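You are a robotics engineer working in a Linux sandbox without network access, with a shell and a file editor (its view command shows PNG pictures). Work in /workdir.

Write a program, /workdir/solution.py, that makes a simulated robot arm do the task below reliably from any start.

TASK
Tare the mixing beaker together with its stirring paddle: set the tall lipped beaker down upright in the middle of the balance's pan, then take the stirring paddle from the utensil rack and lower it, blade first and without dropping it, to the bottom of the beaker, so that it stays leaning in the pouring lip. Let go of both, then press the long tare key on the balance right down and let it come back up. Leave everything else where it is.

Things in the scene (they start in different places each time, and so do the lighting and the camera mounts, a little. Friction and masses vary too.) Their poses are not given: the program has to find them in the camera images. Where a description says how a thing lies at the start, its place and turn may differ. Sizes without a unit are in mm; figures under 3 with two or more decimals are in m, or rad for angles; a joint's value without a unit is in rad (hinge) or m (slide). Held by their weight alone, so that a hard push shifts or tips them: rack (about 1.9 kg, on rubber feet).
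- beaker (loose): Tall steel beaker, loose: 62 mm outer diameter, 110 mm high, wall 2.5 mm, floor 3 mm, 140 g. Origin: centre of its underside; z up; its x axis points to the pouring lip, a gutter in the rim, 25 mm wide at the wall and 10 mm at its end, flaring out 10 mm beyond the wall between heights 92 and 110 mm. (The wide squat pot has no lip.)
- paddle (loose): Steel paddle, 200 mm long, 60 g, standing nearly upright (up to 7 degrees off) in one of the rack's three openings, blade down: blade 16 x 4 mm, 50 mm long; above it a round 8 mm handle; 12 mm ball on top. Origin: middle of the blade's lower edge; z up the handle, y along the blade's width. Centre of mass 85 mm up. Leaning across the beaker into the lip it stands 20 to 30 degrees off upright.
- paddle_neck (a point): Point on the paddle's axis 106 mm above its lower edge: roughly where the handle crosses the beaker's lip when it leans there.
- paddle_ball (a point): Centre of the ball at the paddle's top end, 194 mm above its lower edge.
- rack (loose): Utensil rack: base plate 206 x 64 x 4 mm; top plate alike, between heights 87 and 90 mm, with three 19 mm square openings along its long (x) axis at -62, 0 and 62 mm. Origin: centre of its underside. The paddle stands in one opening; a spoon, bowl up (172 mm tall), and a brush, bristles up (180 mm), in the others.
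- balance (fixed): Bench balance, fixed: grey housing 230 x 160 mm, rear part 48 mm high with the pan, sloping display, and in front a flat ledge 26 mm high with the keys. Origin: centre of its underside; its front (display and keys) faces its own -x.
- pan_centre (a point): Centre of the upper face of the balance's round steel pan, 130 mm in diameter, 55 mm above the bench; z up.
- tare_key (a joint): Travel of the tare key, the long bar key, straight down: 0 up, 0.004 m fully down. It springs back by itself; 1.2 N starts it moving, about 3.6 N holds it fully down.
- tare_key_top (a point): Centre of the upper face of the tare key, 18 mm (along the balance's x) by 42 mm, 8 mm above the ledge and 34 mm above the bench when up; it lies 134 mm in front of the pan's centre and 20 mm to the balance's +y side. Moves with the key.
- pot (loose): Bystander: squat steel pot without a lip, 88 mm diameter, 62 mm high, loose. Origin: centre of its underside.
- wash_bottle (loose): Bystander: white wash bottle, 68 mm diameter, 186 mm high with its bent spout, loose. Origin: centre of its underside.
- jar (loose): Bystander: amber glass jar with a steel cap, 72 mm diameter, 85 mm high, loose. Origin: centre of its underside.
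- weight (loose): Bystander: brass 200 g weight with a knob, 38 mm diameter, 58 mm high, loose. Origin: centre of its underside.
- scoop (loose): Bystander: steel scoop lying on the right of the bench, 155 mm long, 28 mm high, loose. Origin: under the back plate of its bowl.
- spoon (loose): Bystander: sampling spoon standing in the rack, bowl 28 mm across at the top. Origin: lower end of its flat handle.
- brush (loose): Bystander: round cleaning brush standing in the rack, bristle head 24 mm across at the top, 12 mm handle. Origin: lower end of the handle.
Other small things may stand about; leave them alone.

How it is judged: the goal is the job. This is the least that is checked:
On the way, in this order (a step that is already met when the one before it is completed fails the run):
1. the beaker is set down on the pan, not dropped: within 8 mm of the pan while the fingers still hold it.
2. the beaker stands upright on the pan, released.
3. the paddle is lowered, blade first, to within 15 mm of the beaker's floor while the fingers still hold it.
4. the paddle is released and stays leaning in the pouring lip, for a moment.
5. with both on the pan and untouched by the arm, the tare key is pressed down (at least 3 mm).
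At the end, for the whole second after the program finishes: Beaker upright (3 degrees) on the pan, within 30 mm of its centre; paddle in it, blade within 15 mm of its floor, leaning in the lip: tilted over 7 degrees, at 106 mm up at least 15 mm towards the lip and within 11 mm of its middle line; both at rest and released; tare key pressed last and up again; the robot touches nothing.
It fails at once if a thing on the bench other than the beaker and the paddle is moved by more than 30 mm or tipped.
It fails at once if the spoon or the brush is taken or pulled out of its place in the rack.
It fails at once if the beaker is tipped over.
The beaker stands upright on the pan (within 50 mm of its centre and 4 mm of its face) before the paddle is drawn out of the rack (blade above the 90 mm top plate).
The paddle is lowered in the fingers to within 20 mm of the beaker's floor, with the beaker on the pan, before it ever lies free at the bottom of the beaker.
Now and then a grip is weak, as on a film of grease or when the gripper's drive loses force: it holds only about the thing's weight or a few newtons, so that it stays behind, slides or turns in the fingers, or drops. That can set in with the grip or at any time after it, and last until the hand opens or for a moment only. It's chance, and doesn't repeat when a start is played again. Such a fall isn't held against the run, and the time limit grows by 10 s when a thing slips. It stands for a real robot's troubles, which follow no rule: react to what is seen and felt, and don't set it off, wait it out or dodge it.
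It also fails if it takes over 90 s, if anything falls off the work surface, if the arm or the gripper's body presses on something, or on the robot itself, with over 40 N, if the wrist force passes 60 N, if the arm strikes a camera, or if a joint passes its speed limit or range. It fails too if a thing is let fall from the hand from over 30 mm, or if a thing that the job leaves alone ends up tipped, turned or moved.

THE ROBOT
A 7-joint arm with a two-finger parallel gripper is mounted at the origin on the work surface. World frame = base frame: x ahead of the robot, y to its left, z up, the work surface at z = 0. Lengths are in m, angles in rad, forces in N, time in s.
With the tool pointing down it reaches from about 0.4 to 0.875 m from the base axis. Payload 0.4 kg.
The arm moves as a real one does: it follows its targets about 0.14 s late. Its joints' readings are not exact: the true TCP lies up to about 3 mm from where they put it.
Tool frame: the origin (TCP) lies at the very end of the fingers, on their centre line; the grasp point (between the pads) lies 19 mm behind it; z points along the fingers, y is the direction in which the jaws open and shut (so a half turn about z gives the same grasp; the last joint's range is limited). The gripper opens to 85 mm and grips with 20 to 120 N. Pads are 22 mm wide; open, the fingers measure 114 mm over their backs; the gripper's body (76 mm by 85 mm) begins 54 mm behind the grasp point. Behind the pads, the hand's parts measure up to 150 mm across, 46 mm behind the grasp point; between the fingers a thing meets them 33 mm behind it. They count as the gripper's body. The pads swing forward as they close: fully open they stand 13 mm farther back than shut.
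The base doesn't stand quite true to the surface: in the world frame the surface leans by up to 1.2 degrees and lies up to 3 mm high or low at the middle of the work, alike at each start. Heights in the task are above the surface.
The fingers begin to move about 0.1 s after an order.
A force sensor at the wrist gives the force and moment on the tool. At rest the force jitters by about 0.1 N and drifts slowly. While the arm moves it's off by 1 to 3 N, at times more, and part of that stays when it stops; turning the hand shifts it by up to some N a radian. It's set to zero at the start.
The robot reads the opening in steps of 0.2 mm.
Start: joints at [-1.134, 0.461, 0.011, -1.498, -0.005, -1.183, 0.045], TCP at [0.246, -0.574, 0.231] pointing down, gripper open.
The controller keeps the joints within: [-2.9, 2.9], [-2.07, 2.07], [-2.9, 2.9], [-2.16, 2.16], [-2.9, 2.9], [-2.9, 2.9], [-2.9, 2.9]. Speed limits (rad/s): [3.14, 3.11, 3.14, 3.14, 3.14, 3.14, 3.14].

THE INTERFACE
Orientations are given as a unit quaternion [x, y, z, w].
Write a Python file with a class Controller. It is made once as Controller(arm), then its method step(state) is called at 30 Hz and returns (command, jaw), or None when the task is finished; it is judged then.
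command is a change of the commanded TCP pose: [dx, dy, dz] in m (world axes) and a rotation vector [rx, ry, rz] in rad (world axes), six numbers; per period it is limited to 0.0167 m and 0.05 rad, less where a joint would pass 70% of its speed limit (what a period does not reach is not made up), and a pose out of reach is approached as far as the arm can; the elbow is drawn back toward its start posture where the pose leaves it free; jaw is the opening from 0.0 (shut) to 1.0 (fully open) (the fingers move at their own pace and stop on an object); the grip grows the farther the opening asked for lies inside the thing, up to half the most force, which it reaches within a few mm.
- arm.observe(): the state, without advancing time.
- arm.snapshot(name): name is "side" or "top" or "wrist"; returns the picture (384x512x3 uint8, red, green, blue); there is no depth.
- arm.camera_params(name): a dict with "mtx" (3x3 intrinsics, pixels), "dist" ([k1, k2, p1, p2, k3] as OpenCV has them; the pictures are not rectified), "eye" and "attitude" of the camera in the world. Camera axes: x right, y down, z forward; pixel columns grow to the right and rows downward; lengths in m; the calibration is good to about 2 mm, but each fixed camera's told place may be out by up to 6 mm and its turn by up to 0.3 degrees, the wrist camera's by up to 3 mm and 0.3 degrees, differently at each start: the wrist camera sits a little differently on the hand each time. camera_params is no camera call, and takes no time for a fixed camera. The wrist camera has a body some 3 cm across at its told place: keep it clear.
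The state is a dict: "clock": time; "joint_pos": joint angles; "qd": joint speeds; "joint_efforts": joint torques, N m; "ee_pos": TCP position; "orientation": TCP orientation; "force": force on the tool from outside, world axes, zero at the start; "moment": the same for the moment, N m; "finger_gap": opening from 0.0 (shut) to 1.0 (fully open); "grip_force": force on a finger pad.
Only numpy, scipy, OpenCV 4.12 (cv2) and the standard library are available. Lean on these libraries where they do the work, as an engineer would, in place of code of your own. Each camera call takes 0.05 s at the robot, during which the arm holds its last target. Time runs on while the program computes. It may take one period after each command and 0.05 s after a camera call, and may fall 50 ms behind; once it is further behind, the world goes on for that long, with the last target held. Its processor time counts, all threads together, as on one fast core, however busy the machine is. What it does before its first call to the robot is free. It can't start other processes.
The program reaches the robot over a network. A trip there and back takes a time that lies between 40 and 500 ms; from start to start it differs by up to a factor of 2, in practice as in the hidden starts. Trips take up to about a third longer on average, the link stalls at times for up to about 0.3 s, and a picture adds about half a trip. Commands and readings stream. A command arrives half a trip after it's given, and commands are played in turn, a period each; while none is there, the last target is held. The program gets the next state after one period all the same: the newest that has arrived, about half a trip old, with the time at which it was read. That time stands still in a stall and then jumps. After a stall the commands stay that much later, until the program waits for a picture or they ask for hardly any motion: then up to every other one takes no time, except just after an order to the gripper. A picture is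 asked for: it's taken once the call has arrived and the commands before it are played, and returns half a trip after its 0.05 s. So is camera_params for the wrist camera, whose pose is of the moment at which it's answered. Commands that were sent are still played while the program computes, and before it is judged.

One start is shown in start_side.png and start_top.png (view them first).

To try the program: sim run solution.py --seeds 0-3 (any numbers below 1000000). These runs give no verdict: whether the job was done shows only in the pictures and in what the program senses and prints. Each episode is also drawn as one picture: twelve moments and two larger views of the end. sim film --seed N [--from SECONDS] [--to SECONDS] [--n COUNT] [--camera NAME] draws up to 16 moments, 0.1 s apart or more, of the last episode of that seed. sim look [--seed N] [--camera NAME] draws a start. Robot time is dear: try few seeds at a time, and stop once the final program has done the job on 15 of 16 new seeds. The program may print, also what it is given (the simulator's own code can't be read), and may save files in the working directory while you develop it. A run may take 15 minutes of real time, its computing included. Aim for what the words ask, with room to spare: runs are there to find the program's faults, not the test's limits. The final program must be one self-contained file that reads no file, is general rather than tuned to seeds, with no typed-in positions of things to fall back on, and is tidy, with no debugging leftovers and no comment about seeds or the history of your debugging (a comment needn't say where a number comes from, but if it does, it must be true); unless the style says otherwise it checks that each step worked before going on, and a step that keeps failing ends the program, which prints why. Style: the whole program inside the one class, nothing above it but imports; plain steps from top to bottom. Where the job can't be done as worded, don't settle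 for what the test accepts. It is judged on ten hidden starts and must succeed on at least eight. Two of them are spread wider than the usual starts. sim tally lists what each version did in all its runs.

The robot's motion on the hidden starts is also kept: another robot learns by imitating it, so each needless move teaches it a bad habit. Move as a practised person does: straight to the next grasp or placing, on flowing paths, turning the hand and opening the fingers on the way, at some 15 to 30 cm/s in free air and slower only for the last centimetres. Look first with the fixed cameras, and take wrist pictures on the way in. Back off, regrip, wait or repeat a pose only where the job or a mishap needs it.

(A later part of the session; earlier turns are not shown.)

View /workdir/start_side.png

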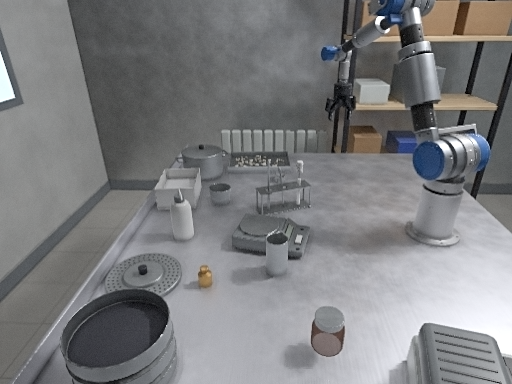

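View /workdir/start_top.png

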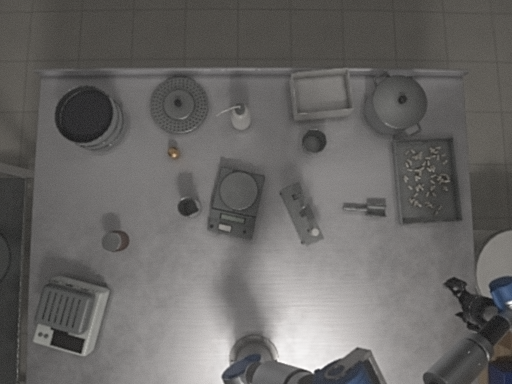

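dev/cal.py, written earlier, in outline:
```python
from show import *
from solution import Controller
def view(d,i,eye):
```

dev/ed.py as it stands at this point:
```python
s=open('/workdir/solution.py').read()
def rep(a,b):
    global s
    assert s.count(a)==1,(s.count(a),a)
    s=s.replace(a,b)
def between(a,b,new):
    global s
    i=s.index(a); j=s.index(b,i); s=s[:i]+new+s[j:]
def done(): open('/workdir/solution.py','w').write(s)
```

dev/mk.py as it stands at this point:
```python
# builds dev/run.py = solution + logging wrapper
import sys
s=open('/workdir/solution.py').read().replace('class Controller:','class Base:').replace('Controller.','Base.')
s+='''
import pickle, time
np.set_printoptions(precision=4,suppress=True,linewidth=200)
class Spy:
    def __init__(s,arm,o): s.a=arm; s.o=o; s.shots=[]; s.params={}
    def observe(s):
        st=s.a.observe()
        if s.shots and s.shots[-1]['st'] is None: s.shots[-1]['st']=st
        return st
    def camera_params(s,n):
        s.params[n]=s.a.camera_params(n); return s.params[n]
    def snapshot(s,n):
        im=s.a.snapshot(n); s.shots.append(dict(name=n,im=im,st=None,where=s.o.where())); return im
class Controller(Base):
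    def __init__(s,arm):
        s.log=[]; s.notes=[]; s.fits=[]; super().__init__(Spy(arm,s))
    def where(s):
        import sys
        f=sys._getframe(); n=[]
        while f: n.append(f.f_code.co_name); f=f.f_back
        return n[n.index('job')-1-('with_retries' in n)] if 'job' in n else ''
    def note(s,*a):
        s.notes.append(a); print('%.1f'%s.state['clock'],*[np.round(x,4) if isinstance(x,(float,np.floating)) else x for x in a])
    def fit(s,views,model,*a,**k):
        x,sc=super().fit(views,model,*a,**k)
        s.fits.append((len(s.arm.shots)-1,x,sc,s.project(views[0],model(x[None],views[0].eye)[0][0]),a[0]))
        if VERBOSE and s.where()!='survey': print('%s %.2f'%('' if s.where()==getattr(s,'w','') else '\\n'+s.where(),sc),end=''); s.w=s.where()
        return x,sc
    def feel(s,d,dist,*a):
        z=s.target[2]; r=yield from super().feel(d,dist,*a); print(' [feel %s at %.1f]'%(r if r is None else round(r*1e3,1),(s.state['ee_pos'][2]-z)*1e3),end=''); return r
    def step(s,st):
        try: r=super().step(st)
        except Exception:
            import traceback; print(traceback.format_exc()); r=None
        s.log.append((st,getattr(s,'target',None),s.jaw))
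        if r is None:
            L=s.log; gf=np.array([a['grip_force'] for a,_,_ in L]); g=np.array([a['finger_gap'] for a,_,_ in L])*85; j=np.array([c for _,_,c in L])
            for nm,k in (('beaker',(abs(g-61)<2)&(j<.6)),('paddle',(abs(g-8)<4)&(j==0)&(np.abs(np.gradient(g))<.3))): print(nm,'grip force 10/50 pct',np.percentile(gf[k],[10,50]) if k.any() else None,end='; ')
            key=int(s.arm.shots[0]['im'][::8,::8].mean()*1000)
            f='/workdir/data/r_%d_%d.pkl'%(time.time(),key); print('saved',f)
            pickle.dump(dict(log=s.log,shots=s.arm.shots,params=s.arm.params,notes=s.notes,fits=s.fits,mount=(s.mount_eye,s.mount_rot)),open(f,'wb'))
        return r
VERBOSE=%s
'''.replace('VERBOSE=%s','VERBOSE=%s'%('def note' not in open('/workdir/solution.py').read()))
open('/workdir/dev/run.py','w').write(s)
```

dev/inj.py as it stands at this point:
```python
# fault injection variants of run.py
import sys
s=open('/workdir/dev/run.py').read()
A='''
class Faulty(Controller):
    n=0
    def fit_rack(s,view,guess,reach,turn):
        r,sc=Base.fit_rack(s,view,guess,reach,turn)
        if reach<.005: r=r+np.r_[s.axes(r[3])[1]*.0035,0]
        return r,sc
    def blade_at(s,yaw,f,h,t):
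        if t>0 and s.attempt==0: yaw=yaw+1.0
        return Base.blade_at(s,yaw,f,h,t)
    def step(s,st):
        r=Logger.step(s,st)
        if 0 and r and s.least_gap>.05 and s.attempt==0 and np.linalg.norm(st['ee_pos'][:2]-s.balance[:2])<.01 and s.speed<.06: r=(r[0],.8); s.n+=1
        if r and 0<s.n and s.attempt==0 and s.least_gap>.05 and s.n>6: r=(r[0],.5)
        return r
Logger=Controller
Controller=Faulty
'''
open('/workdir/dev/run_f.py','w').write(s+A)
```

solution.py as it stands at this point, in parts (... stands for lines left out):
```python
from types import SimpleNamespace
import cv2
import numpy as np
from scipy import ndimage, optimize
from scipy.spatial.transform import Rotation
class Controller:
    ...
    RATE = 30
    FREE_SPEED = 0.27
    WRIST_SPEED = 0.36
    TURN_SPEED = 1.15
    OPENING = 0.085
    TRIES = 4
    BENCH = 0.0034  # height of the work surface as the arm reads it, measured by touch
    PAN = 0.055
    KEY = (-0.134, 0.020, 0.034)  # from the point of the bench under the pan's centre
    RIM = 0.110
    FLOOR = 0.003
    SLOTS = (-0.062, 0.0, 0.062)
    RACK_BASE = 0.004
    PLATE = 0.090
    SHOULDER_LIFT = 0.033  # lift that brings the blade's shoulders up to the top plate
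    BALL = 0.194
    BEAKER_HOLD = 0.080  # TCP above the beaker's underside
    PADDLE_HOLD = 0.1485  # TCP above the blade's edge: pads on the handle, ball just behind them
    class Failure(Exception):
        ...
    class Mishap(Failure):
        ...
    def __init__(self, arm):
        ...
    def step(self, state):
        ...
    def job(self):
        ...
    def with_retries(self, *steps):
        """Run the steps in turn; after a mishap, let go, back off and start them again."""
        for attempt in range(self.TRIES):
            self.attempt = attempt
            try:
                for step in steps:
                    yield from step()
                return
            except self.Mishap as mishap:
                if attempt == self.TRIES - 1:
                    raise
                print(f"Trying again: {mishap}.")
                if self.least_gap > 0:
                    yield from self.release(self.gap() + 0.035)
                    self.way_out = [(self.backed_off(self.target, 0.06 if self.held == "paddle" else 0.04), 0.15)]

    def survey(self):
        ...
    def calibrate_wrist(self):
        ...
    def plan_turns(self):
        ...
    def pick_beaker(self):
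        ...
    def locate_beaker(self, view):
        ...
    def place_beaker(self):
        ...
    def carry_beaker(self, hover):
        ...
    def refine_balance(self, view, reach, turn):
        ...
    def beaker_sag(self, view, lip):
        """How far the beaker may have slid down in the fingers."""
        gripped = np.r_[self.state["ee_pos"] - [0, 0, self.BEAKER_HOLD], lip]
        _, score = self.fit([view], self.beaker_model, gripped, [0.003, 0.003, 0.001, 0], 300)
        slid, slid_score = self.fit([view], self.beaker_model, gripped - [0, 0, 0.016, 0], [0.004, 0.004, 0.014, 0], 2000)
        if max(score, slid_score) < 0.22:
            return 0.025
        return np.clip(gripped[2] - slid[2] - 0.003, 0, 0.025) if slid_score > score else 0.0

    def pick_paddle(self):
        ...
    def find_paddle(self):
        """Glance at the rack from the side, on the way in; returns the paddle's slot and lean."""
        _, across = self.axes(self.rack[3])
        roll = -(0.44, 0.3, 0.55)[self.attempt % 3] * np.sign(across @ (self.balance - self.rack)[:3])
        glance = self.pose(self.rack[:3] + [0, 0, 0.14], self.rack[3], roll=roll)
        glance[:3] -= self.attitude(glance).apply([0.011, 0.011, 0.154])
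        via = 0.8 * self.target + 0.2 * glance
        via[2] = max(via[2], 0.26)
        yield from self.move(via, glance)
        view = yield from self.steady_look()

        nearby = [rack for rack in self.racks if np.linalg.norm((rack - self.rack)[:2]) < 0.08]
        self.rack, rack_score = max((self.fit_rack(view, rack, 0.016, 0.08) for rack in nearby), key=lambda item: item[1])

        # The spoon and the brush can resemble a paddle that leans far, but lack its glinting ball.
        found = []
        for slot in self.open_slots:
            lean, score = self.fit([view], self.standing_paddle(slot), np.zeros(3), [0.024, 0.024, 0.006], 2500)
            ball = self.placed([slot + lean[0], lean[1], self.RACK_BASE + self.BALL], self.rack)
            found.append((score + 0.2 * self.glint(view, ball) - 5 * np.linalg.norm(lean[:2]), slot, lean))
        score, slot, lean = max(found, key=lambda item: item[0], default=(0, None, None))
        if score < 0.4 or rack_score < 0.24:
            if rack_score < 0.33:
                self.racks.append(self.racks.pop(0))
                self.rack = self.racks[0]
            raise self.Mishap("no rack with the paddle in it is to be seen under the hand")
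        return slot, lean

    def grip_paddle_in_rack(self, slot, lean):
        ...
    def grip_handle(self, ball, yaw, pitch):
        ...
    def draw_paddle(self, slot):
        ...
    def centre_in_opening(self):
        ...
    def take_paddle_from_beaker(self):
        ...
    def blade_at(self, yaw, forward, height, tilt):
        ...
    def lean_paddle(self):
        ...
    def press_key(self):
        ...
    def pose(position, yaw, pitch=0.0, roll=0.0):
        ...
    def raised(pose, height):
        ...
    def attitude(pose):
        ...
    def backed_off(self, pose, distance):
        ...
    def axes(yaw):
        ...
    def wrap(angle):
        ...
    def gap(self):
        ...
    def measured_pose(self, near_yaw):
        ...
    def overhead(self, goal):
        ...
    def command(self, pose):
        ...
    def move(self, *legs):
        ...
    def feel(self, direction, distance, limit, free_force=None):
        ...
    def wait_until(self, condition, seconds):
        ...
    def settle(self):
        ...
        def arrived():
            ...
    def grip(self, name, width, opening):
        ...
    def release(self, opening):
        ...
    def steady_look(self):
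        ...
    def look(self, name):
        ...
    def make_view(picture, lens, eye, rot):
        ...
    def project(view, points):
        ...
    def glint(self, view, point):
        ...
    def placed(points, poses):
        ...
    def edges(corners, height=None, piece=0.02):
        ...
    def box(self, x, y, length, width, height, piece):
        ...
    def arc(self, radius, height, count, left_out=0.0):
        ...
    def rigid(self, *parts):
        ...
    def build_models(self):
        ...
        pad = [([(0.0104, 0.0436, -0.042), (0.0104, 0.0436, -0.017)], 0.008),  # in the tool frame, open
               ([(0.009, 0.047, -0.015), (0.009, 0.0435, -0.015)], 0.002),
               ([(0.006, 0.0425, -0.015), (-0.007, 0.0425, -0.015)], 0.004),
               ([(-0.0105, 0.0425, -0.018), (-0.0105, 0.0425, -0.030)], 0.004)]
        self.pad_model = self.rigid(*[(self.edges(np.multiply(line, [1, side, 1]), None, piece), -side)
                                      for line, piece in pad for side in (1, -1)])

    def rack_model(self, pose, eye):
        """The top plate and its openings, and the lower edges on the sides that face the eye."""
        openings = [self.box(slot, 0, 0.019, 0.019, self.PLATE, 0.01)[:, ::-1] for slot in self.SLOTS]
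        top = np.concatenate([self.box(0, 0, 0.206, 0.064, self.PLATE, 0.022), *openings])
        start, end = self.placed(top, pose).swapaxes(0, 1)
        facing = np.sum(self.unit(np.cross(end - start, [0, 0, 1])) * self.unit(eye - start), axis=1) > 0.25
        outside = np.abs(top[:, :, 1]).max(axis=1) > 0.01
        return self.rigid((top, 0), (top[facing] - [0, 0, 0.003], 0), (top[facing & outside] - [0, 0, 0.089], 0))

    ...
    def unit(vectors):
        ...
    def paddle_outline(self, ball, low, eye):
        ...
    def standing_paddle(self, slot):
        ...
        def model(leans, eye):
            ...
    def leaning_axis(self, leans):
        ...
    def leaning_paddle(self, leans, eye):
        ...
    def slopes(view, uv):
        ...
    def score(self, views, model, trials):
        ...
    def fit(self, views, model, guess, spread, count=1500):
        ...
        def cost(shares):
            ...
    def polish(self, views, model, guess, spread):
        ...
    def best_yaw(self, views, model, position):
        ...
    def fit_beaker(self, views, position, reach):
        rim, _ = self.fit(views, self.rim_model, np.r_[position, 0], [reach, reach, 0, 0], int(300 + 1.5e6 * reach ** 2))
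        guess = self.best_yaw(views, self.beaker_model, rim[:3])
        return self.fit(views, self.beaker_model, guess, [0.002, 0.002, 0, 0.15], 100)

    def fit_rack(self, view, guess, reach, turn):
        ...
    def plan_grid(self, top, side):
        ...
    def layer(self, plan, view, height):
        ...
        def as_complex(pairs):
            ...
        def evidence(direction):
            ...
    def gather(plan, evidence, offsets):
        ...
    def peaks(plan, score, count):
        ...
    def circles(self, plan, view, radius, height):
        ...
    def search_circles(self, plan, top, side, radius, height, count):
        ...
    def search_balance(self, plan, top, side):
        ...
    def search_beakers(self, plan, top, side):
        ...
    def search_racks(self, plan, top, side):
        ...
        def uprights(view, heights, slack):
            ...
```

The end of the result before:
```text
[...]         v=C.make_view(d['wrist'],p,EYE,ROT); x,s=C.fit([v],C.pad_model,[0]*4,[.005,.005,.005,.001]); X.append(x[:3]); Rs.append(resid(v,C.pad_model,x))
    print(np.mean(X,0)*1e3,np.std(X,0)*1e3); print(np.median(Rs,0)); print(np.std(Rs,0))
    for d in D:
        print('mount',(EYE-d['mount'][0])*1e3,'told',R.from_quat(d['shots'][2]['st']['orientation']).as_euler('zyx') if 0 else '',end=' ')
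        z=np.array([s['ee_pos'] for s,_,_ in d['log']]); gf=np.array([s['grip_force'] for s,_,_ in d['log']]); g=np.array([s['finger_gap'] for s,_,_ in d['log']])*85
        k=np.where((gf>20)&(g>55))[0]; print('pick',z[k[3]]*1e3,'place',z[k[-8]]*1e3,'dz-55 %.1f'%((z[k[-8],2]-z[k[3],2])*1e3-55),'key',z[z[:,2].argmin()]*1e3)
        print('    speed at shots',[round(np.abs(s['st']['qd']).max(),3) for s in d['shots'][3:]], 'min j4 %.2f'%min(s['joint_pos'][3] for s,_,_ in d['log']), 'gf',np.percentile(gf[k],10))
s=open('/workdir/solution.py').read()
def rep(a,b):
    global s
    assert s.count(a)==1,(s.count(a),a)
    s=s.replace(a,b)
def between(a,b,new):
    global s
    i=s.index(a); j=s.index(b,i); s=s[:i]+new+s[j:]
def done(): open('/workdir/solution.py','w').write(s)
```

```bash
cd /workdir && sed -n 270,572p solution.py
```

```text
            yield from self.move((below, 0.07), (self.raised(below, 0.01), 0.05))
            # A handle that slides in the fingers shows a catch only once the ball meets the pads.
            if (yield from self.feel([0, 0, 1], 0.014, 2.2)) is None:
                self.way_out = [(self.raised(standing, self.PLATE + 0.015), 0.13), self.raised(standing, 0.20)]
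                return
            yield from self.move((below, 0.06))
            if tries_left:
                print("The blade caught under the plate: feeling for the middle of the opening.")
                yield from self.centre_in_opening()
                standing[:2] = self.target[:2]
        yield from self.move((self.raised(standing, 0.008), 0.04))
        yield from self.feel([0, 0, -1], 0.011, 1.8)
        raise self.Mishap("the blade keeps catching under the rack's top plate")

    def centre_in_opening(self):
        """Touch opposite sides of the opening with the handle and go halfway between them."""
        yield from self.settle()
        for axis in self.axes(self.rack[3]):
            start, walls = self.target, []
            for direction, distance in ((axis, 0.012), (-axis, 0.016)):
                if (yield from self.feel(direction, distance, 1.6, self.free_force)) is None:
                    break
                walls.append(self.target)
            yield from self.move((np.mean(walls, axis=0) if len(walls) == 2 else start, 0.04))
            yield from self.settle()

    def take_paddle_from_beaker(self):
        """Take hold again of a paddle that is in the beaker but not in the lip."""
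        lip, _ = self.axes(self.beaker[3])
        above = self.pose(self.beaker[:3] + 0.04 * lip + [0, 0, 0.27], self.wrap(self.beaker[3] + np.pi))
        self.jaw = 0.06 / self.OPENING
        yield from self.move(above)
        view = yield from self.steady_look()
        lean, score = self.fit([view], self.leaning_paddle, [self.beaker[3], 0.42, 0], [np.pi, 0.12, 0.008], 8000)
        if score < 0.35:
            raise self.Mishap("the paddle is not to be seen in the beaker")
        foot, axis = (vectors[0] for vectors in self.leaning_axis(lean[None]))
        yaw, pitch = min((self.wrap(lean[0]), lean[1]), (self.wrap(lean[0] + np.pi), -lean[1]),
                         key=lambda hand: abs(hand[0] - above[3] / 2))
        yield from self.grip_handle(foot + self.BALL * axis, yaw, pitch)
        self.way_out = [(self.blade_at(yaw, 0, 0.03, 0), 0.08), (self.blade_at(yaw, 0, 0.08, 0), 0.15)]

    def blade_at(self, yaw, forward, height, tilt):
        """Hand pose that has the blade's edge so far from the middle of the beaker's floor."""
        edge = self.beaker[:3] + forward * self.axes(yaw)[0] + [0, 0, self.FLOOR + height]
        return self.backed_off(self.pose(edge, yaw, -tilt), self.PADDLE_HOLD)

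    def lean_paddle(self):
        yaw = self.wrap(self.beaker[3] + np.pi)
        hover = self.blade_at(yaw, 0, self.RIM + 0.025, 0)
        yield from self.move(self.raised(hover, 0.015), (hover, 0.15))
        self.paddle_in_beaker = True
        view = yield from self.steady_look()
        self.beaker, score = self.fit([view], self.beaker_model, self.beaker, [0.008, 0.008, 0, 0.3], 2000)
        if score < 0.25:
            raise self.Failure("the beaker is not to be seen under the paddle")
        self.refine_balance(view, 0.012, 0.05)

        # The blade goes down to the far side while the handle swings into the lip.
        yaw = self.wrap(self.beaker[3] + np.pi)
        sag = 0.035 if self.gap() > 0.009 else 0.0  # the ball has slid in between the pads
        yield from self.move((self.blade_at(yaw, 0, sag + 0.085, 0.05), 0.14),
                             (self.blade_at(yaw, 0.016, sag + 0.005, 0.37), 0.11))
        yield from self.feel([0, 0, -1], sag + 0.012, 1.8)
        yield from self.release(0.045)

        yield from self.move((self.backed_off(self.target, 0.078), 0.16))
        view = yield from self.steady_look()
        _, in_lip = self.fit([view], self.leaning_paddle, [self.beaker[3], 0.44, 0], [0.15, 0.1, 0.006], 800)
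        _, anywhere = self.fit([view], self.leaning_paddle, [self.beaker[3], 0.42, 0], [np.pi, 0.12, 0.008], 5000)
        if in_lip < max(0.25, anywhere - 0.1):
            raise self.Mishap("the paddle does not lean in the lip")

    def press_key(self):
        key = self.pose(self.placed(self.KEY, self.balance), self.target[3])
        self.jaw = 0.0
        over = [self.raised(key, 0.22)] if self.target[2] > key[2] + 0.15 else []
        yield from self.move(*over, self.raised(key, 0.035), (self.raised(key, 0.004), 0.1))
        travel = yield from self.feel([0, 0, -1], 0.012, 6.0)
        yield from self.move((self.raised(key, 0.008), 0.06), (self.raised(key, 0.06), 0.15))
        if travel is None or travel < 0.0025:
            view = yield from self.steady_look()
            self.refine_balance(view, 0.012, 0.05)
            raise self.Mishap("the tare key was not felt going down to its stop")
        yield from self.settle()

    # ------------------------------------------------------------------- motion

    @staticmethod
    def pose(position, yaw, pitch=0.0, roll=0.0):
        return np.r_[position, yaw, pitch, roll]

    @staticmethod
    def raised(pose, height):
        return pose + [0, 0, height, 0, 0, 0]

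    @staticmethod
    def attitude(pose):
        return Rotation.from_euler("ZYX", pose[3:] + [0, 0, np.pi])

    def backed_off(self, pose, distance):
        """The pose drawn back along the fingers."""
        return np.r_[pose[:3] - self.attitude(pose).apply([0, 0, distance]), pose[3:]]

    @staticmethod
    def axes(yaw):
        return np.array([[np.cos(yaw), np.sin(yaw), 0], [-np.sin(yaw), np.cos(yaw), 0]])

    @staticmethod
    def wrap(angle):
        return (angle + np.pi) % (2 * np.pi) - np.pi

    def gap(self):
        return self.state["finger_gap"] * self.OPENING

    def measured_pose(self, near_yaw):
        hand = Rotation.from_quat(self.state["orientation"]) * Rotation.from_euler("x", np.pi)
        yaw, pitch, roll = hand.as_euler("ZYX")
        return self.pose(self.state["ee_pos"], near_yaw + self.wrap(yaw - near_yaw), pitch, roll)

    def overhead(self, goal):
        """Via poses for a long way: an arc above the utensils and around the robot's base."""
        if np.linalg.norm((goal - self.target)[:2]) < 0.35:
            return []
        vias = [self.target + share * (goal - self.target) for share in (0.25, 0.5, 0.8)]
        for via in vias:
            via[:2] *= max(1.0, 0.45 / np.linalg.norm(via[:2]))
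            via[2] = max(via[2], 0.25)
        return vias

    def command(self, pose):
        if self.gap() < self.least_gap:
            raise self.Mishap(f"the {self.held} slipped out of the fingers")
        turn = self.attitude(pose) * self.attitude(self.target).inv()
        change = np.r_[pose[:3] - self.target[:3], turn.as_rotvec()]
        self.target = pose
        return change

    def move(self, *legs):
        """Flow through the legs, each a pose or (pose, speed), rounding the corners."""
        poses, times = [self.target], [0.0]
        legs, self.way_out = [*self.way_out, *legs], []
        for leg in legs:
            pose, speed = leg if isinstance(leg, tuple) else (leg, self.FREE_SPEED)
            shift, turn = np.linalg.norm((pose - poses[-1]).reshape(2, 3), axis=1)
            wrist = np.linalg.norm((self.backed_off(pose, 0.3) - self.backed_off(poses[-1], 0.3))[:3])
            times.append(times[-1] + max(shift / speed, turn / self.TURN_SPEED, wrist / self.WRIST_SPEED))
            poses.append(pose)
        ticks = np.arange(-4, times[-1] * self.RATE + 6) / self.RATE
        path = np.column_stack([np.interp(ticks, times, column) for column in np.transpose(poses)])
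        for pose in ndimage.gaussian_filter1d(path, 2.4, axis=0, mode="nearest", radius=5):
            yield self.command(pose)

    def feel(self, direction, distance, limit, free_force=None):
        """Creep on until something resists with the limit force.

        Returns how far it gave way before that, or None if nothing resisted. The target
        never runs far ahead of the hand, which bounds the force however late the readings come.
        Unless the force without contact is given, it is learnt on the way.
        """
        step = np.r_[direction, 0, 0, 0]
        end = self.target @ step + distance
        rest = (self.state["force"] if free_force is None else free_force) @ direction
        touch, arrived = None, False
        for period in range(8 * self.RATE):
            if period == 1.5 * self.RATE and not arrived:
                self.target = self.measured_pose(self.target[3])
            reached, push = self.state["ee_pos"] @ direction, rest - self.state["force"] @ direction
            lead = self.target @ step - reached
            arrived = arrived or (lead < 0.003 and self.speed < 0.025)
            if push > (limit if arrived else limit + 3.0):
                yield self.command(self.target - (lead + 0.0005) * step)
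                return 0.0 if touch is None else reached - touch
            if reached > end:
                break
            if push < 0.6 or not arrived:
                touch = None
                rest -= 0.12 * push if free_force is None else 0.0
            elif touch is None:
                touch = reached
            speed = 0.012 if touch is None else 0.007
            yield self.command(self.target + np.clip(0.0035 - lead, 0, speed / self.RATE) * step)
        return None

    def wait_until(self, condition, seconds):
        for _ in range(int(seconds * self.RATE)):
            yield self.command(self.target)
            if condition():
                return

    def settle(self):
        """Wait for the hand to arrive; if it stays short, go on from where it is."""
        def arrived():
            turn = Rotation.from_quat(self.state["orientation"]) * self.attitude(self.target).inv()
            return np.linalg.norm(self.state["ee_pos"] - self.target[:3]) < 0.003 and turn.magnitude() < 0.012

        yield from self.wait_until(lambda: arrived() and self.speed < 0.015, 1.5)
        if not arrived():
            self.target = self.measured_pose(self.target[3])

    def grip(self, name, width, opening):
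        """Shut the fingers on a thing of this width, and watch the grip from then on."""
        self.jaw = opening / self.OPENING
        yield from self.wait_until(lambda: self.gap() < width + 0.014, 1.5)
        self.free_force = self.state["force"]
        yield from self.wait_until(lambda: self.gap() < (width + 0.004 if self.state["grip_force"] > 15 else opening + 0.001), 1.0)
        self.held, self.least_gap = name, width - 0.005
        if not self.least_gap < self.gap() < width + 0.005:
            raise self.Mishap(f"the fingers did not shut on the {name}")

    def release(self, opening):
        self.least_gap = -1.0
        self.jaw = min(1.0, opening / self.OPENING)
        yield from self.wait_until(lambda: self.gap() > self.jaw * self.OPENING - 0.012, 1.5)

    # ------------------------------------------------------------------ cameras

    def steady_look(self):
        yield from self.settle()
        return self.look("wrist")

    def look(self, name):
        picture = self.arm.snapshot(name)
        if name != "wrist":
            lens = self.arm.camera_params(name)
            return self.make_view(picture, lens, lens["eye"], Rotation.from_quat(lens["attitude"]).as_matrix())
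        self.state = self.arm.observe()
        hand = Rotation.from_quat(self.state["orientation"]).as_matrix()
        return self.make_view(picture, self.lens, self.state["ee_pos"] + hand @ self.mount_eye, hand @ self.mount_rot)

    @staticmethod
    def make_view(picture, lens, eye, rot):
        """A rectified picture's grey levels and their slopes, and the camera that took it."""
        grey = cv2.undistort(picture.astype(np.float32).mean(axis=2), lens["mtx"], lens["dist"])
        down, right = np.gradient(cv2.GaussianBlur(grey, (0, 0), 0.7))
        return SimpleNamespace(grey=grey, slope=np.dstack([right, down]), eye=eye, projection=rot @ lens["mtx"].T)

    @staticmethod
    def project(view, points):
        uvw = (points.reshape(-1, 3) - view.eye) @ view.projection
        return (uvw[:, :2] / uvw[:, 2:]).astype(np.float32).reshape(*points.shape[:-1], 2)

    def glint(self, view, point):
        """0 to 1: whether a small bright spot, rather than a bright line or area, lies at the point."""
        patch = cv2.GaussianBlur(cv2.getRectSubPix(view.grey, (33, 33), self.project(view, point).tolist()), (0, 0), 1)
        lines = (np.ones((1, 11)), np.ones((11, 1)), np.eye(9), np.fliplr(np.eye(9)))
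        spots = np.min([ndimage.white_tophat(patch, footprint=line) for line in lines], axis=0)
        return min(spots[10:23, 10:23].max() / 40, 1.0)

    # -------------------------------------------------------------- edge models
    # A model maps trial parameters and the eye to short edges in the world, and their signs:
    # 1 where the left side is the brighter, -1 where it is the darker, 0 where either may be.

    @staticmethod
    def placed(points, poses):
        """A thing's points in the world, for one pose or for each of several."""
        poses = np.asarray(poses)
        turn = Rotation.from_rotvec(poses[..., 3:] * [0, 0, -1]).as_matrix()
        moved = np.reshape(points, (-1, 3)) @ turn + poses[..., None, :3]
        return moved.reshape(poses.shape[:-1] + np.shape(points))

    @staticmethod
    def edges(corners, height=None, piece=0.02):
        corners = np.array(corners, float)
        if height is not None:
            corners = np.c_[corners, np.full(len(corners), height)]
        runs = [np.linspace(a, b, int(np.linalg.norm(b - a) / piece) + 2) for a, b in zip(corners, corners[1:])]
        return np.concatenate([np.stack([run[:-1], run[1:]], axis=1) for run in runs])

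    def box(self, x, y, length, width, height, piece):
        corners = np.array([[1, 1], [-1, 1], [-1, -1], [1, -1], [1, 1]]) * [length / 2, width / 2]
        return self.edges(corners + [x, y], height, piece)

    def arc(self, radius, height, count, left_out=0.0):
        angles = np.linspace(left_out, 2 * np.pi - left_out, count + 1)
        return self.edges(radius * np.c_[np.cos(angles), np.sin(angles)], height)

    def rigid(self, *parts):
        edges = np.concatenate([part for part, _ in parts])
        signs = np.concatenate([np.full(len(part), sign) for part, sign in parts])
        return lambda poses, eye: (self.placed(edges, poses), signs)

    def build_models(self):
        rear = [(-0.07, -0.0785), (0.073, -0.0785), (0.073, 0.0785), (-0.07, 0.0785)]
        ledge = [(-0.12, 0.08), (-0.155, 0.08), (-0.155, -0.08), (-0.12, -0.08)]
        self.balance_model = self.rigid(
            (self.arc(0.065, self.PAN, 32), 0), (self.box(*self.KEY[:2], 0.018, 0.042, self.KEY[2], 0.011), 1),
            (self.edges(rear, 0.046, 0.03), 0), (self.edges(ledge, 0.024, 0.03), 0))

        inner, outer = 0.0295, 0.0322  # the rolled rim
        lip = np.array([(0.0264, -0.0131), (0.0325, -0.0077), (0.0385, -0.003),
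                        (0.0385, 0.003), (0.0325, 0.0077), (0.0264, 0.0131)])
        self.rim_model = self.rigid((self.arc(inner, self.RIM, 24), -1), (self.arc(outer, self.RIM, 24), 0))
        self.beaker_model = self.rigid(
            (self.arc(inner, self.RIM, 20, 0.46), -1), (self.edges(lip, self.RIM, 0.005), -1),
            (self.arc(outer, self.RIM, 20, 0.46), 0), (self.edges(lip * outer / inner, self.RIM), 0))

        pad = [([(0.0104, 0.0436, -0.042), (0.0104, 0.0436, -0.017)], 0.008),  # in the tool frame, open
               ([(0.009, 0.047, -0.015), (0.009, 0.0435, -0.015)], 0.002),
               ([(0.006, 0.0425, -0.015), (-0.007, 0.0425, -0.015)], 0.004),
               ([(-0.0105, 0.0425, -0.018), (-0.0105, 0.0425, -0.030)], 0.004)]
        self.pad_model = self.rigid(*[(self.edges(np.multiply(line, [1, side, 1]), None, piece), -side)
                                      for line, piece in pad for side in (1, -1)])
```

```bash
cd /workdir/dev && cat > t14.py <<'E'
from cal import *
from scipy.spatial.transform import Rotation as R
for n,d in enumerate(D):
    ii=[i for i,s in enumerate(d['shots']) if s['where']=='place_beaker']
    if not ii: continue
    i=ii[0]; s=d['shots'][i]
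    F=[f for f in d['fits'] if f[0]==i]
    if len(F)<3 or len(F[1])<5: continue
    v=view(d,i,d['mount'][0]); g=np.array(F[1][4],float)
    H=R.from_quat(s['st']['orientation']).as_matrix(); yaw=np.arctan2(H[1,0],H[0,0])
    e,sg=C.beaker_model(np.array([[0,0,0,g[3]-yaw]]),None); e=e[0]
    out=[]
    for cut in (-1,0.0,0.012):
        k=e.mean(1)[:,0]>cut
        m=lambda P,eye: (C.beaker_model(P,eye)[0][:,k],sg[k])
        a,sa=C.fit([v],m,g,[.003,.003,.001,0],300); b,sb=C.fit([v],m,g-[0,0,.016,0],[.004,.004,.014,0],2000)
        out.append('%.2f %.2f %5.1f%s'%(sa,sb,(g[2]-b[2])*1e3,'*' if sb>sa else ' '))
    print(n,' | '.join(out), 'gf %.0f'%s['st']['grip_force'])
E
python t14.py
```

```text
16 0.11 0.25  19.8* | 0.13 0.12  31.5  | 0.11 0.16  31.2* gf 0
17 0.39 0.41   1.7* | 0.54 0.62   3.6* | 0.61 0.57   1.3  gf 65
18 0.40 0.36   1.7  | 0.54 0.54  -0.2* | 0.56 0.57  -2.0* gf 65
19 0.22 0.32  14.7* | 0.35 0.44  19.9* | 0.41 0.47   7.0* gf 68
20 0.35 0.37   2.1* | 0.38 0.41   6.3* | 0.38 0.39  12.3* gf 65
21 0.39 0.35   5.9  | 0.57 0.60   2.6* | 0.59 0.64   2.4* gf 65
22 0.27 0.25   7.9  | 0.44 0.41   6.9  | 0.48 0.47   6.6  gf 65
23 0.41 0.37   4.5  | 0.60 0.52   2.4  | 0.64 0.59   2.9  gf 65
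24 0.31 0.29   2.3  | 0.52 0.46  12.9  | 0.59 0.52   1.9  gf 65
25 0.25 0.23   1.8  | 0.38 0.26   6.5  | 0.46 0.43   4.0  gf 25
26 0.27 0.30   5.4* | 0.48 0.48   0.7* | 0.55 0.39   3.2  gf 65
27 0.32 0.30   4.4  | 0.58 0.54   2.0  | 0.57 0.56  -0.5  gf 65
28 0.39 0.38   4.6  | 0.57 0.60   1.1* | 0.61 0.61   1.0* gf 36
29 0.23 0.27   5.6* | 0.49 0.50   3.0* | 0.58 0.51   4.3  gf 65
30 0.29 0.29   6.6  | 0.44 0.43   5.1  | 0.49 0.49   2.1  gf 65
31 0.24 0.34  17.6* | 0.52 0.42   7.0  | 0.57 0.49   6.1  gf 65
```

```bash
cd /workdir/dev && cat > e.py <<'E'
from ed import *
rep('''        _, score = self.fit([view], self.beaker_model, gripped, [0.003, 0.003, 0.001, 0], 300)
        slid, slid_score = self.fit([view], self.beaker_model, gripped - [0, 0, 0.016, 0], [0.004, 0.004, 0.014, 0], 2000)
        if max(score, slid_score) < 0.22:''','''        _, score = self.fit([view], self.held_beaker, gripped, [0.003, 0.003, 0.001, 0], 300)
        slid, slid_score = self.fit([view], self.held_beaker, gripped - [0, 0, 0.016, 0], [0.004, 0.004, 0.014, 0])
        if max(score, slid_score) < 0.28:''')
rep('''    def rack_model(self, pose, eye):''','''    def held_beaker(self, poses, eye):
        """The part of the rim that stands out in front of the fingers."""
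        edges, signs = self.beaker_model(poses, eye)
        in_front = (edges[0].mean(axis=1) - poses[0, :3]) @ self.axes(self.target[3])[0] > 0.012
        return edges[:, in_front], signs[in_front]

    def rack_model(self, pose, eye):''')
rep('''        self.rack, rack_score = max((self.fit_rack(view, rack, 0.016, 0.08) for rack in nearby), key=lambda item: item[1])
''','''        fits = [self.fit_rack(view, rack, 0.016, 0.08) for rack in nearby]
        self.rack, rack_score = max(fits, key=lambda item: item[1])
''')
rep('''        yield from self.wait_until(lambda: self.gap() < (width + 0.004 if self.state["grip_force"] > 15 else opening + 0.001), 1.0)
''','''        yield from self.wait_until(
            lambda: self.gap() < (width + 0.004 if self.state["grip_force"] > 15 else opening + 0.001), 1.0)
''')
rep('''                    self.way_out = [(self.backed_off(self.target, 0.06 if self.held == "paddle" else 0.04), 0.15)]
''','''                    clear = 0.06 if self.held == "paddle" else 0.04
                    self.way_out = [(self.backed_off(self.target, clear), 0.15)]
''')
rep('''        rim, _ = self.fit(views, self.rim_model, np.r_[position, 0], [reach, reach, 0, 0], int(300 + 1.5e6 * reach ** 2))
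''','''        count = int(300 + 1.5e6 * reach ** 2)
        rim, _ = self.fit(views, self.rim_model, np.r_[position, 0], [reach, reach, 0, 0], count)
''')
done()
E
python e.py; awk 'length>120{print FILENAME": "FNR": "length}' ../solution.py; python mk.py
cat > inj2.py <<'E'
s=open('/workdir/dev/run.py').read()
s+='''
class Faulty(Controller):
    def step(s,st):
        if s.least_gap>.05 and s.attempt==0 and st['ee_pos'][2]>s.BENCH+s.BEAKER_HOLD+.008: st=dict(st,grip_force=3.0)
        return Logger.step(s,st)
Logger=Controller
Controller=Faulty
'''
open('/workdir/dev/run_f.py','w').write(s)
E
python inj2.py; cd ..; sim run dev/run_f.py --seeds 14
```

```text
seed 14: ran (38.12 s, 1.12 s of it while the program computed)
  peaks (forces smoothed over 0.04 s; joint_speed as a share of its limit): {'wrist_N': 27.68, 'joint_speed': 0.47}
  printed:
    
    calibrate_wrist 0.75
    pick_beaker 0.54 0.60 [feel 0.0 at -53.0]Trying again: the grip on the beaker went weak.
     0.56 0.60
    place_beaker 0.35 0.44 0.42 [feel 0.2 at -4.7] 0.37
    pick_paddle 0.43 0.28 0.17 0.49 0.42 0.48 0.19 [feel None at 14.1]
    lean_paddle 0.53 0.59 [feel 0.0 at -5.7] 0.39 0.39 [feel 3.8 at -7.7]Done: beaker and paddle are on the pan and the tare key was pressed.
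    beaker grip force 10/50 pct [3. 3.]; paddle grip force 10/50 pct [58.317  58.3281]; saved /workdir/data/r_1799227118_97788.pkl
seed 14 drawn, picture: /workdir/pics/film_54_14.png
1 run
```

```bash
cd /workdir/dev && python - <<'E'
import pickle,glob,numpy as np
d=pickle.load(open(sorted(glob.glob('../data/r_*.pkl'))[-1],'rb'))
for s,t,j in d['log']:
    if np.linalg.norm(s['force'])>9: print(round(s['clock'],2),s['ee_pos'].round(4),s['force'].round(1),round(j,2),round(s['finger_gap']*85,1))
E
cd ..; sim run solution.py --seeds 300-303
```

```text
5.47 [ 0.4247 -0.1891  0.0844] [-6.2  3.  26.8] 0.53 60.6
5.51 [ 0.4246 -0.1891  0.0845] [-1.4  1.4 14. ] 0.53 60.6
5.54 [ 0.4246 -0.1891  0.0845] [ 0.5  0.4 11.1] 0.53 60.6
5.58 [ 0.4246 -0.1891  0.0845] [0.9 0.1 9.7] 0.53 60.6
11.51 [ 0.425  -0.189   0.0844] [-1.1  0.9 11.6] 0.53 60.4
11.54 [ 0.425  -0.1891  0.0844] [-1.   1.7 15.1] 1.0 60.4
11.57 [ 0.425  -0.1891  0.0844] [-1.6  2.1 15.7] 1.0 60.4
11.61 [ 0.4251 -0.1891  0.0844] [-2.4  2.6 16.5] 1.0 60.4
11.64 [ 0.4251 -0.1891  0.0844] [-3.1  3.3 21.7] 1.0 60.4
11.68 [ 0.4251 -0.1891  0.0844] [-2.9  3.4 21.7] 1.0 60.4
11.71 [ 0.4251 -0.1891  0.0844] [-2.6  3.2 20.6] 1.0 60.4
14.6 [ 0.4252 -0.1893  0.0848] [-6.4  6.4 36.9] 0.53 60.6
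14.63 [ 0.4252 -0.1893  0.0849] [-2.8  4.2 27.5] 0.53 60.6
14.67 [ 0.4252 -0.1893  0.0849] [-2.6  4.1 27.2] 0.53 60.6
14.7 [ 0.4252 -0.1893  0.0849] [-2.6  4.1 27.5] 0.53 60.6
14.73 [ 0.4252 -0.1893  0.0849] [-2.7  4.1 27.4] 0.53 60.6
35.66 [ 0.4637 -0.0353  0.0337] [ 1.   1.4 12.1] 0.0 0.0
35.69 [ 0.4637 -0.0353  0.0336] [ 0.3  1.4 13.1] 0.0 0.0
35.73 [ 0.4637 -0.0353  0.0336] [-0.1  1.6 14.4] 0.0 0.0
35.76 [ 0.4637 -0.0353  0.0336] [-0.6  1.8 16.2] 0.0 0.0
35.79 [ 0.4638 -0.0353  0.0336] [-0.9  1.9 15.3] 0.0 0.0
35.83 [ 0.4638 -0.0353  0.0336] [-0.8  1.9 13.9] 0.0 0.0
35.85 [ 0.4637 -0.0353  0.0336] [-0.5  1.8 12.8] 0.0 0.0
35.89 [ 0.4637 -0.0353  0.0337] [ 0.3  1.4 10.2] 0.0 0.0
seed 300: ran (30.71 s, 0.66 s of it while the program computed)
  peaks (forces smoothed over 0.04 s; joint_speed as a share of its limit): {'wrist_N': 16.53, 'joint_speed': 0.33}
  printed:
    Done: beaker and paddle are on the pan and the tare key was pressed.
seed 301: ran (30.03 s, 0.84 s of it while the program computed)
  peaks (forces smoothed over 0.04 s; joint_speed as a share of its limit): {'wrist_N': 20.96, 'joint_speed': 0.38}
  printed:
    Done: beaker and paddle are on the pan and the tare key was pressed.
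seed 302: ran (32.35 s, 0.78 s of it while the program computed)
  peaks (forces smoothed over 0.04 s; joint_speed as a share of its limit): {'wrist_N': 14.08, 'joint_speed': 0.43}
  printed:
    Done: beaker and paddle are on the pan and the tare key was pressed.
seed 303: ran (32.07 s, 0.76 s of it while the program computed)
  peaks (forces smoothed over 0.04 s; joint_speed as a share of its limit): {'wrist_N': 16.36, 'joint_speed': 0.62}
  printed:
    Done: beaker and paddle are on the pan and the tare key was pressed.
seed 300 drawn, picture: /workdir/pics/film_58_300.png
seed 301 drawn, picture: /workdir/pics/film_58_301.png
seed 302 drawn, picture: /workdir/pics/film_58_302.png
seed 303 drawn, picture: /workdir/pics/film_58_303.png
4 run
```

View /workdir/pics/film_58_303.png

```bash
cd /workdir; python -c "
import cv2;print(cv2.imread('pics/film_58_303.png').shape)"
```

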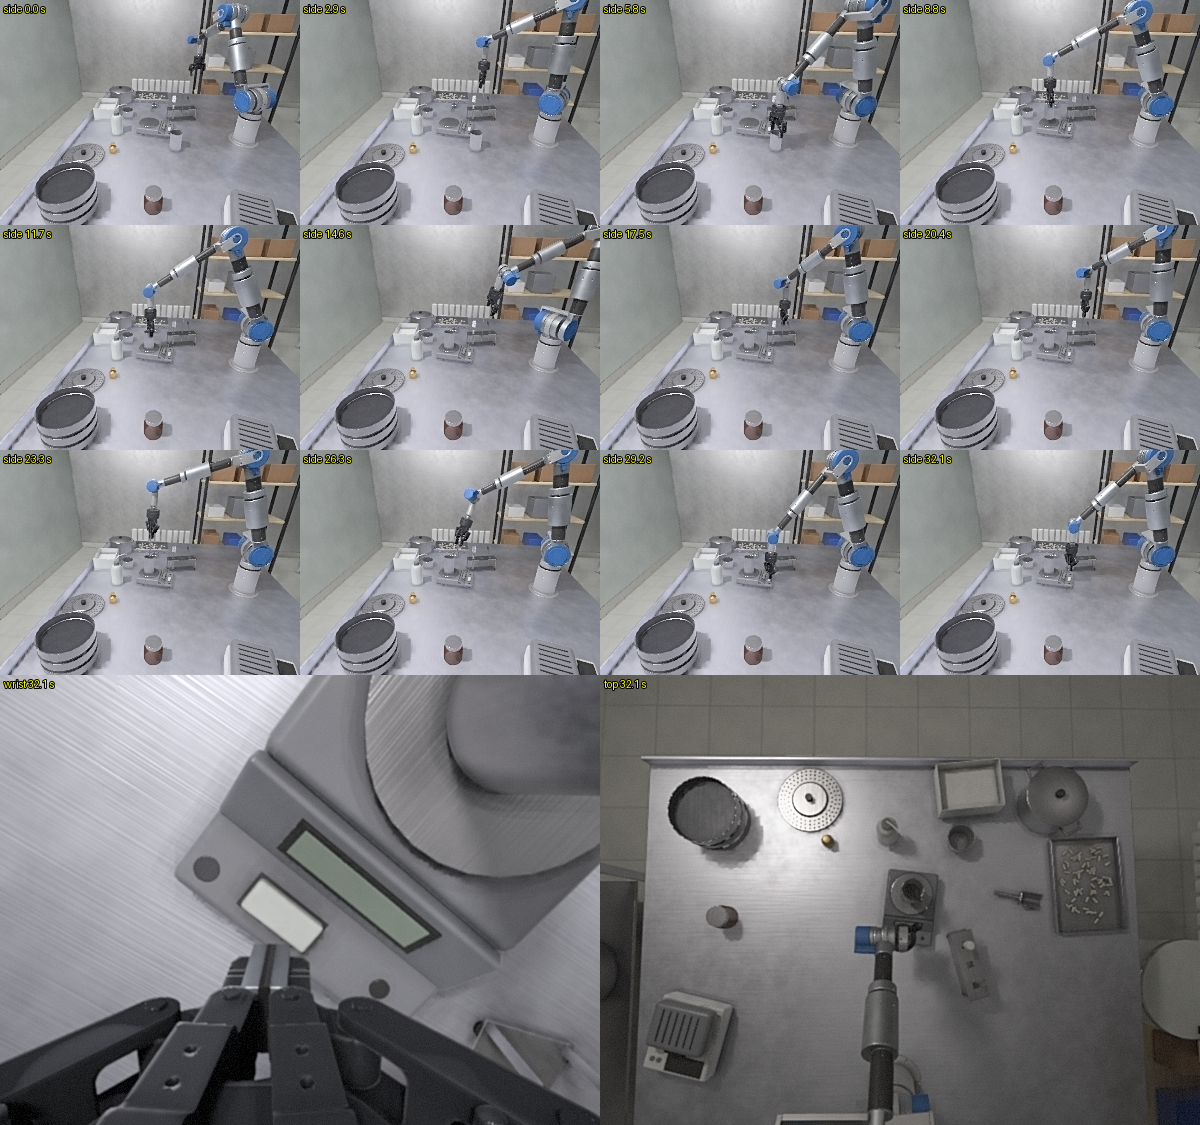

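```text
(1125, 1200, 3)
```

```bash
cd /workdir; sim run solution.py --seeds 304-309 | grep -v drawn; sim film --seed 303 --from 31.9 --to 32.1 --n 1 --camera top; ls -t pics | head -3
```

```text
seed 304: ran (25.36 s, 1.14 s of it while the program computed)
  peaks (forces smoothed over 0.04 s; joint_speed as a share of its limit): {'wrist_N': 15.24, 'joint_speed': 0.67}
  printed:
    Trying again: no rack with the paddle in it is to be seen under the hand.
    Trying again: no rack with the paddle in it is to be seen under the hand.
    Trying again: no rack with the paddle in it is to be seen under the hand.
    Giving up: no rack with the paddle in it is to be seen under the hand.
seed 305: ran (31.16 s, 0.93 s of it while the program computed)
  peaks (forces smoothed over 0.04 s; joint_speed as a share of its limit): {'wrist_N': 14.45, 'joint_speed': 0.37}
  printed:
    Done: beaker and paddle are on the pan and the tare key was pressed.
seed 306: ran (30.08 s, 0.85 s of it while the program computed)
  peaks (forces smoothed over 0.04 s; joint_speed as a share of its limit): {'wrist_N': 13.51, 'joint_speed': 0.34}
  printed:
    Done: beaker and paddle are on the pan and the tare key was pressed.
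seed 307: ran (30.67 s, 0.82 s of it while the program computed)
  peaks (forces smoothed over 0.04 s; joint_speed as a share of its limit): {'wrist_N': 16.97, 'joint_speed': 0.35}
  printed:
    Done: beaker and paddle are on the pan and the tare key was pressed.
seed 308: ran (36.88 s, 0.97 s of it while the program computed)
  peaks (forces smoothed over 0.04 s; joint_speed as a share of its limit): {'wrist_N': 26.9, 'joint_speed': 0.32}
  printed:
    Trying again: no upright beaker is to be seen under the hand.
    Done: beaker and paddle are on the pan and the tare key was pressed.
seed 309: ran (31.41 s, 0.9 s of it while the program computed)
  peaks (forces smoothed over 0.04 s; joint_speed as a share of its limit): {'wrist_N': 29.82, 'joint_speed': 0.49}
  printed:
    Done: beaker and paddle are on the pan and the tare key was pressed.
6 run
picture: /workdir/pics/part_3_303.png
part_3_303.png
film_64_309.png
film_64_308.png
```

View /workdir/pics/film_64_304.png

View /workdir/pics/film_64_308.png

```bash
cd /workdir/dev; cat t13.py show.py probe0.py; sim look --help
```

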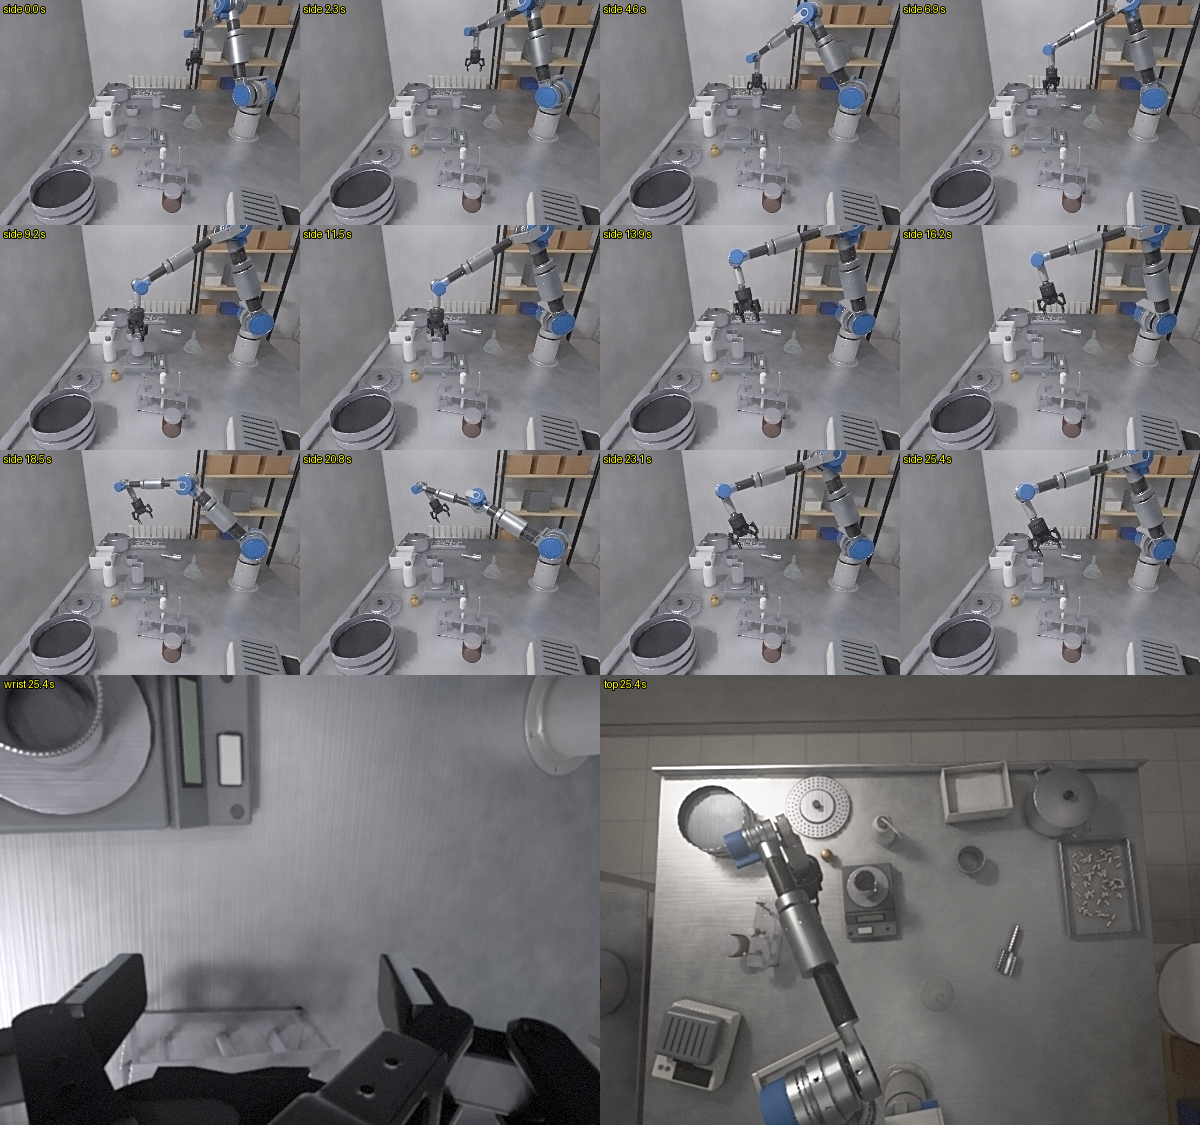

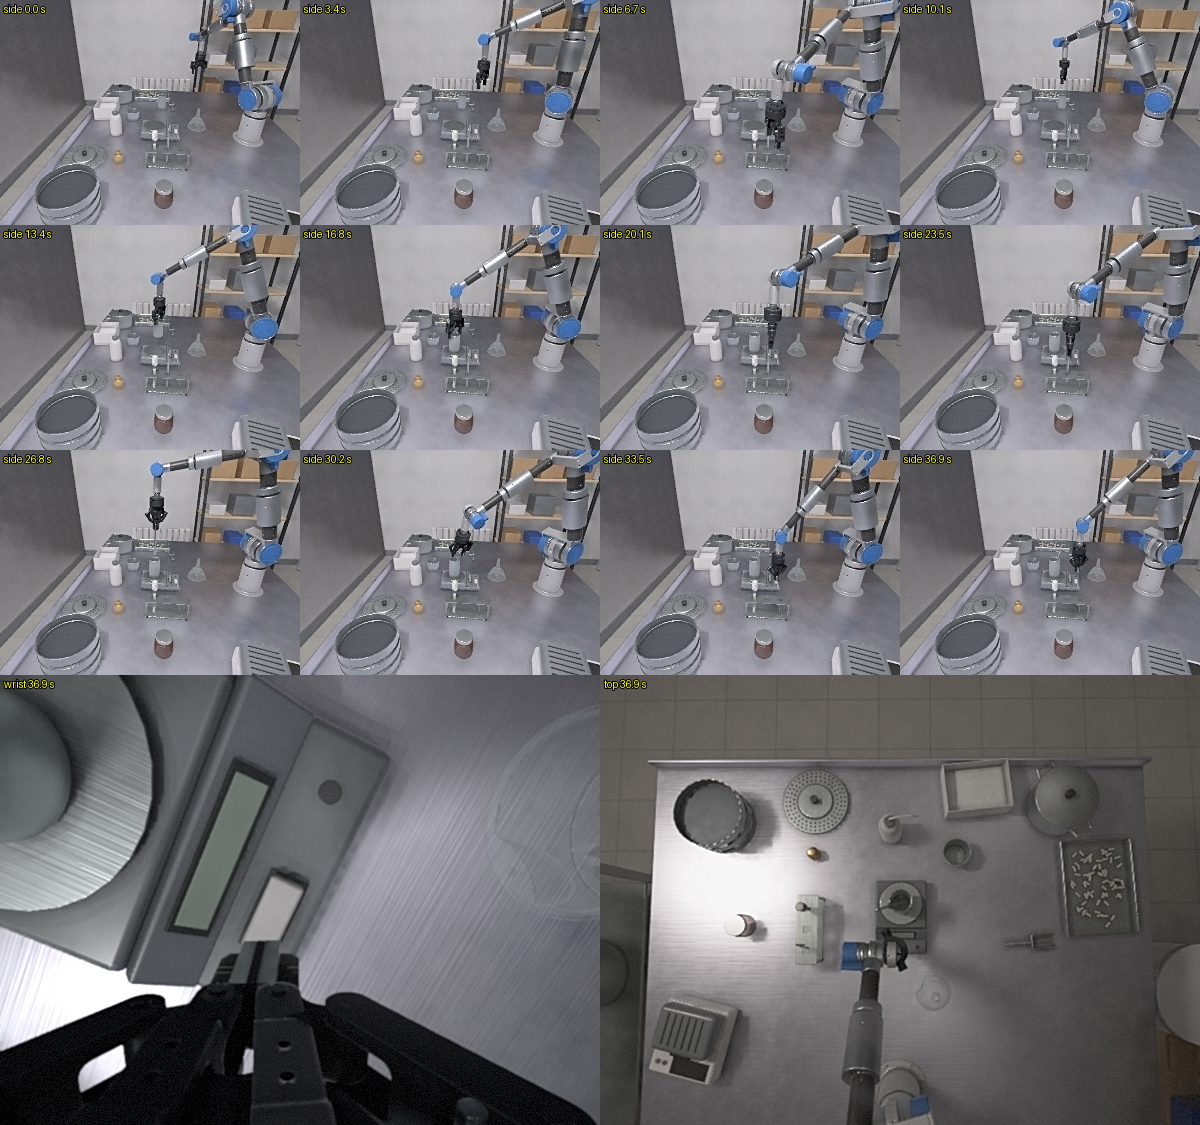

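```text
import sys; sys.argv=sys.argv[:1]
src=open('t6.py').read(); exec(src[:src.index('for C.d in L')])
L+=[{n:(d['shots'][i]['im'],d['params'][n]) for i,n in enumerate(('top','side'))} for d in (pickle.load(open(f,'rb')) for f in sorted(glob.glob('../data/r_*.pkl'))[-8:])]
np.set_printoptions(precision=2)
for C.d in L:
    C.sc=[]; C.survey(); C.target=np.array([.246,-.574,.23,-1.166,0,0]); print(np.round(C.rack[[0,1,3]]*1000),np.array(C.pk),[int(np.linalg.norm((r-C.rack)[:2])*1e3) for r in C.racks[1:]],len(C.other_beakers),np.degrees(C.plan_turns()).round())
from u import *
import sys
def rec(k): return pickle.load(open(sorted(glob.glob('/workdir/data/r_*%s*.pkl'%k))[-1],'rb'))
def pic(d,i,k=1.0,fits=True):
    s=d['shots'][i]; p=d['params'][s['name']]
    im=cv2.resize(cv2.undistort(s['im'],p['mtx'],p['dist']),None,fx=k,fy=k,interpolation=cv2.INTER_CUBIC)
    im=(255*(im/255)**.75).astype(np.uint8)
    for n,f in enumerate([f for f in d['fits'] if f[0]==i and fits]):
        for e in (f[3]+.5)*k-.5: cv2.circle(im,np.int32(np.clip(e.mean(0),-9,3000)*16),10,[(255,0,0),(0,255,0),(255,255,0),(0,255,255)][n%4],-1,cv2.LINE_AA,4)
    cv2.putText(im,'%d %s'%(i,s['where']),(5,15),0,.5,(255,255,0)); return im
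if __name__=='__main__':
    d=rec(sys.argv[1] if len(sys.argv)>1 else '')
    save('a.png',grid([pic(d,i,.95) for i,s in enumerate(d['shots']) if s['name']=='wrist' and i>2],4))
import numpy as np, pickle, time, os
class Controller:
    def __init__(s, arm):
        s.arm=arm
    def step(s, st):
        d={'st':st}
        for n in ('top','side','wrist'):
            d[n]=s.arm.snapshot(n); d[n+'_p']=s.arm.camera_params(n)
            print(n, s.arm.observe()['clock'], d[n+'_p'])
        print(st)
        k=len([f for f in os.listdir('/workdir/data') if f.startswith('p0_')])
        pickle.dump(d,open('/workdir/data/p0_%d_%d.pkl'%(k,int(d['top'].sum())),'wb'))
        return None
usage: sim look [-h] [--seed SEED] [--camera CAMERA]

options:
  -h, --help       show this help message and exit
  --seed SEED
  --camera CAMERA
```

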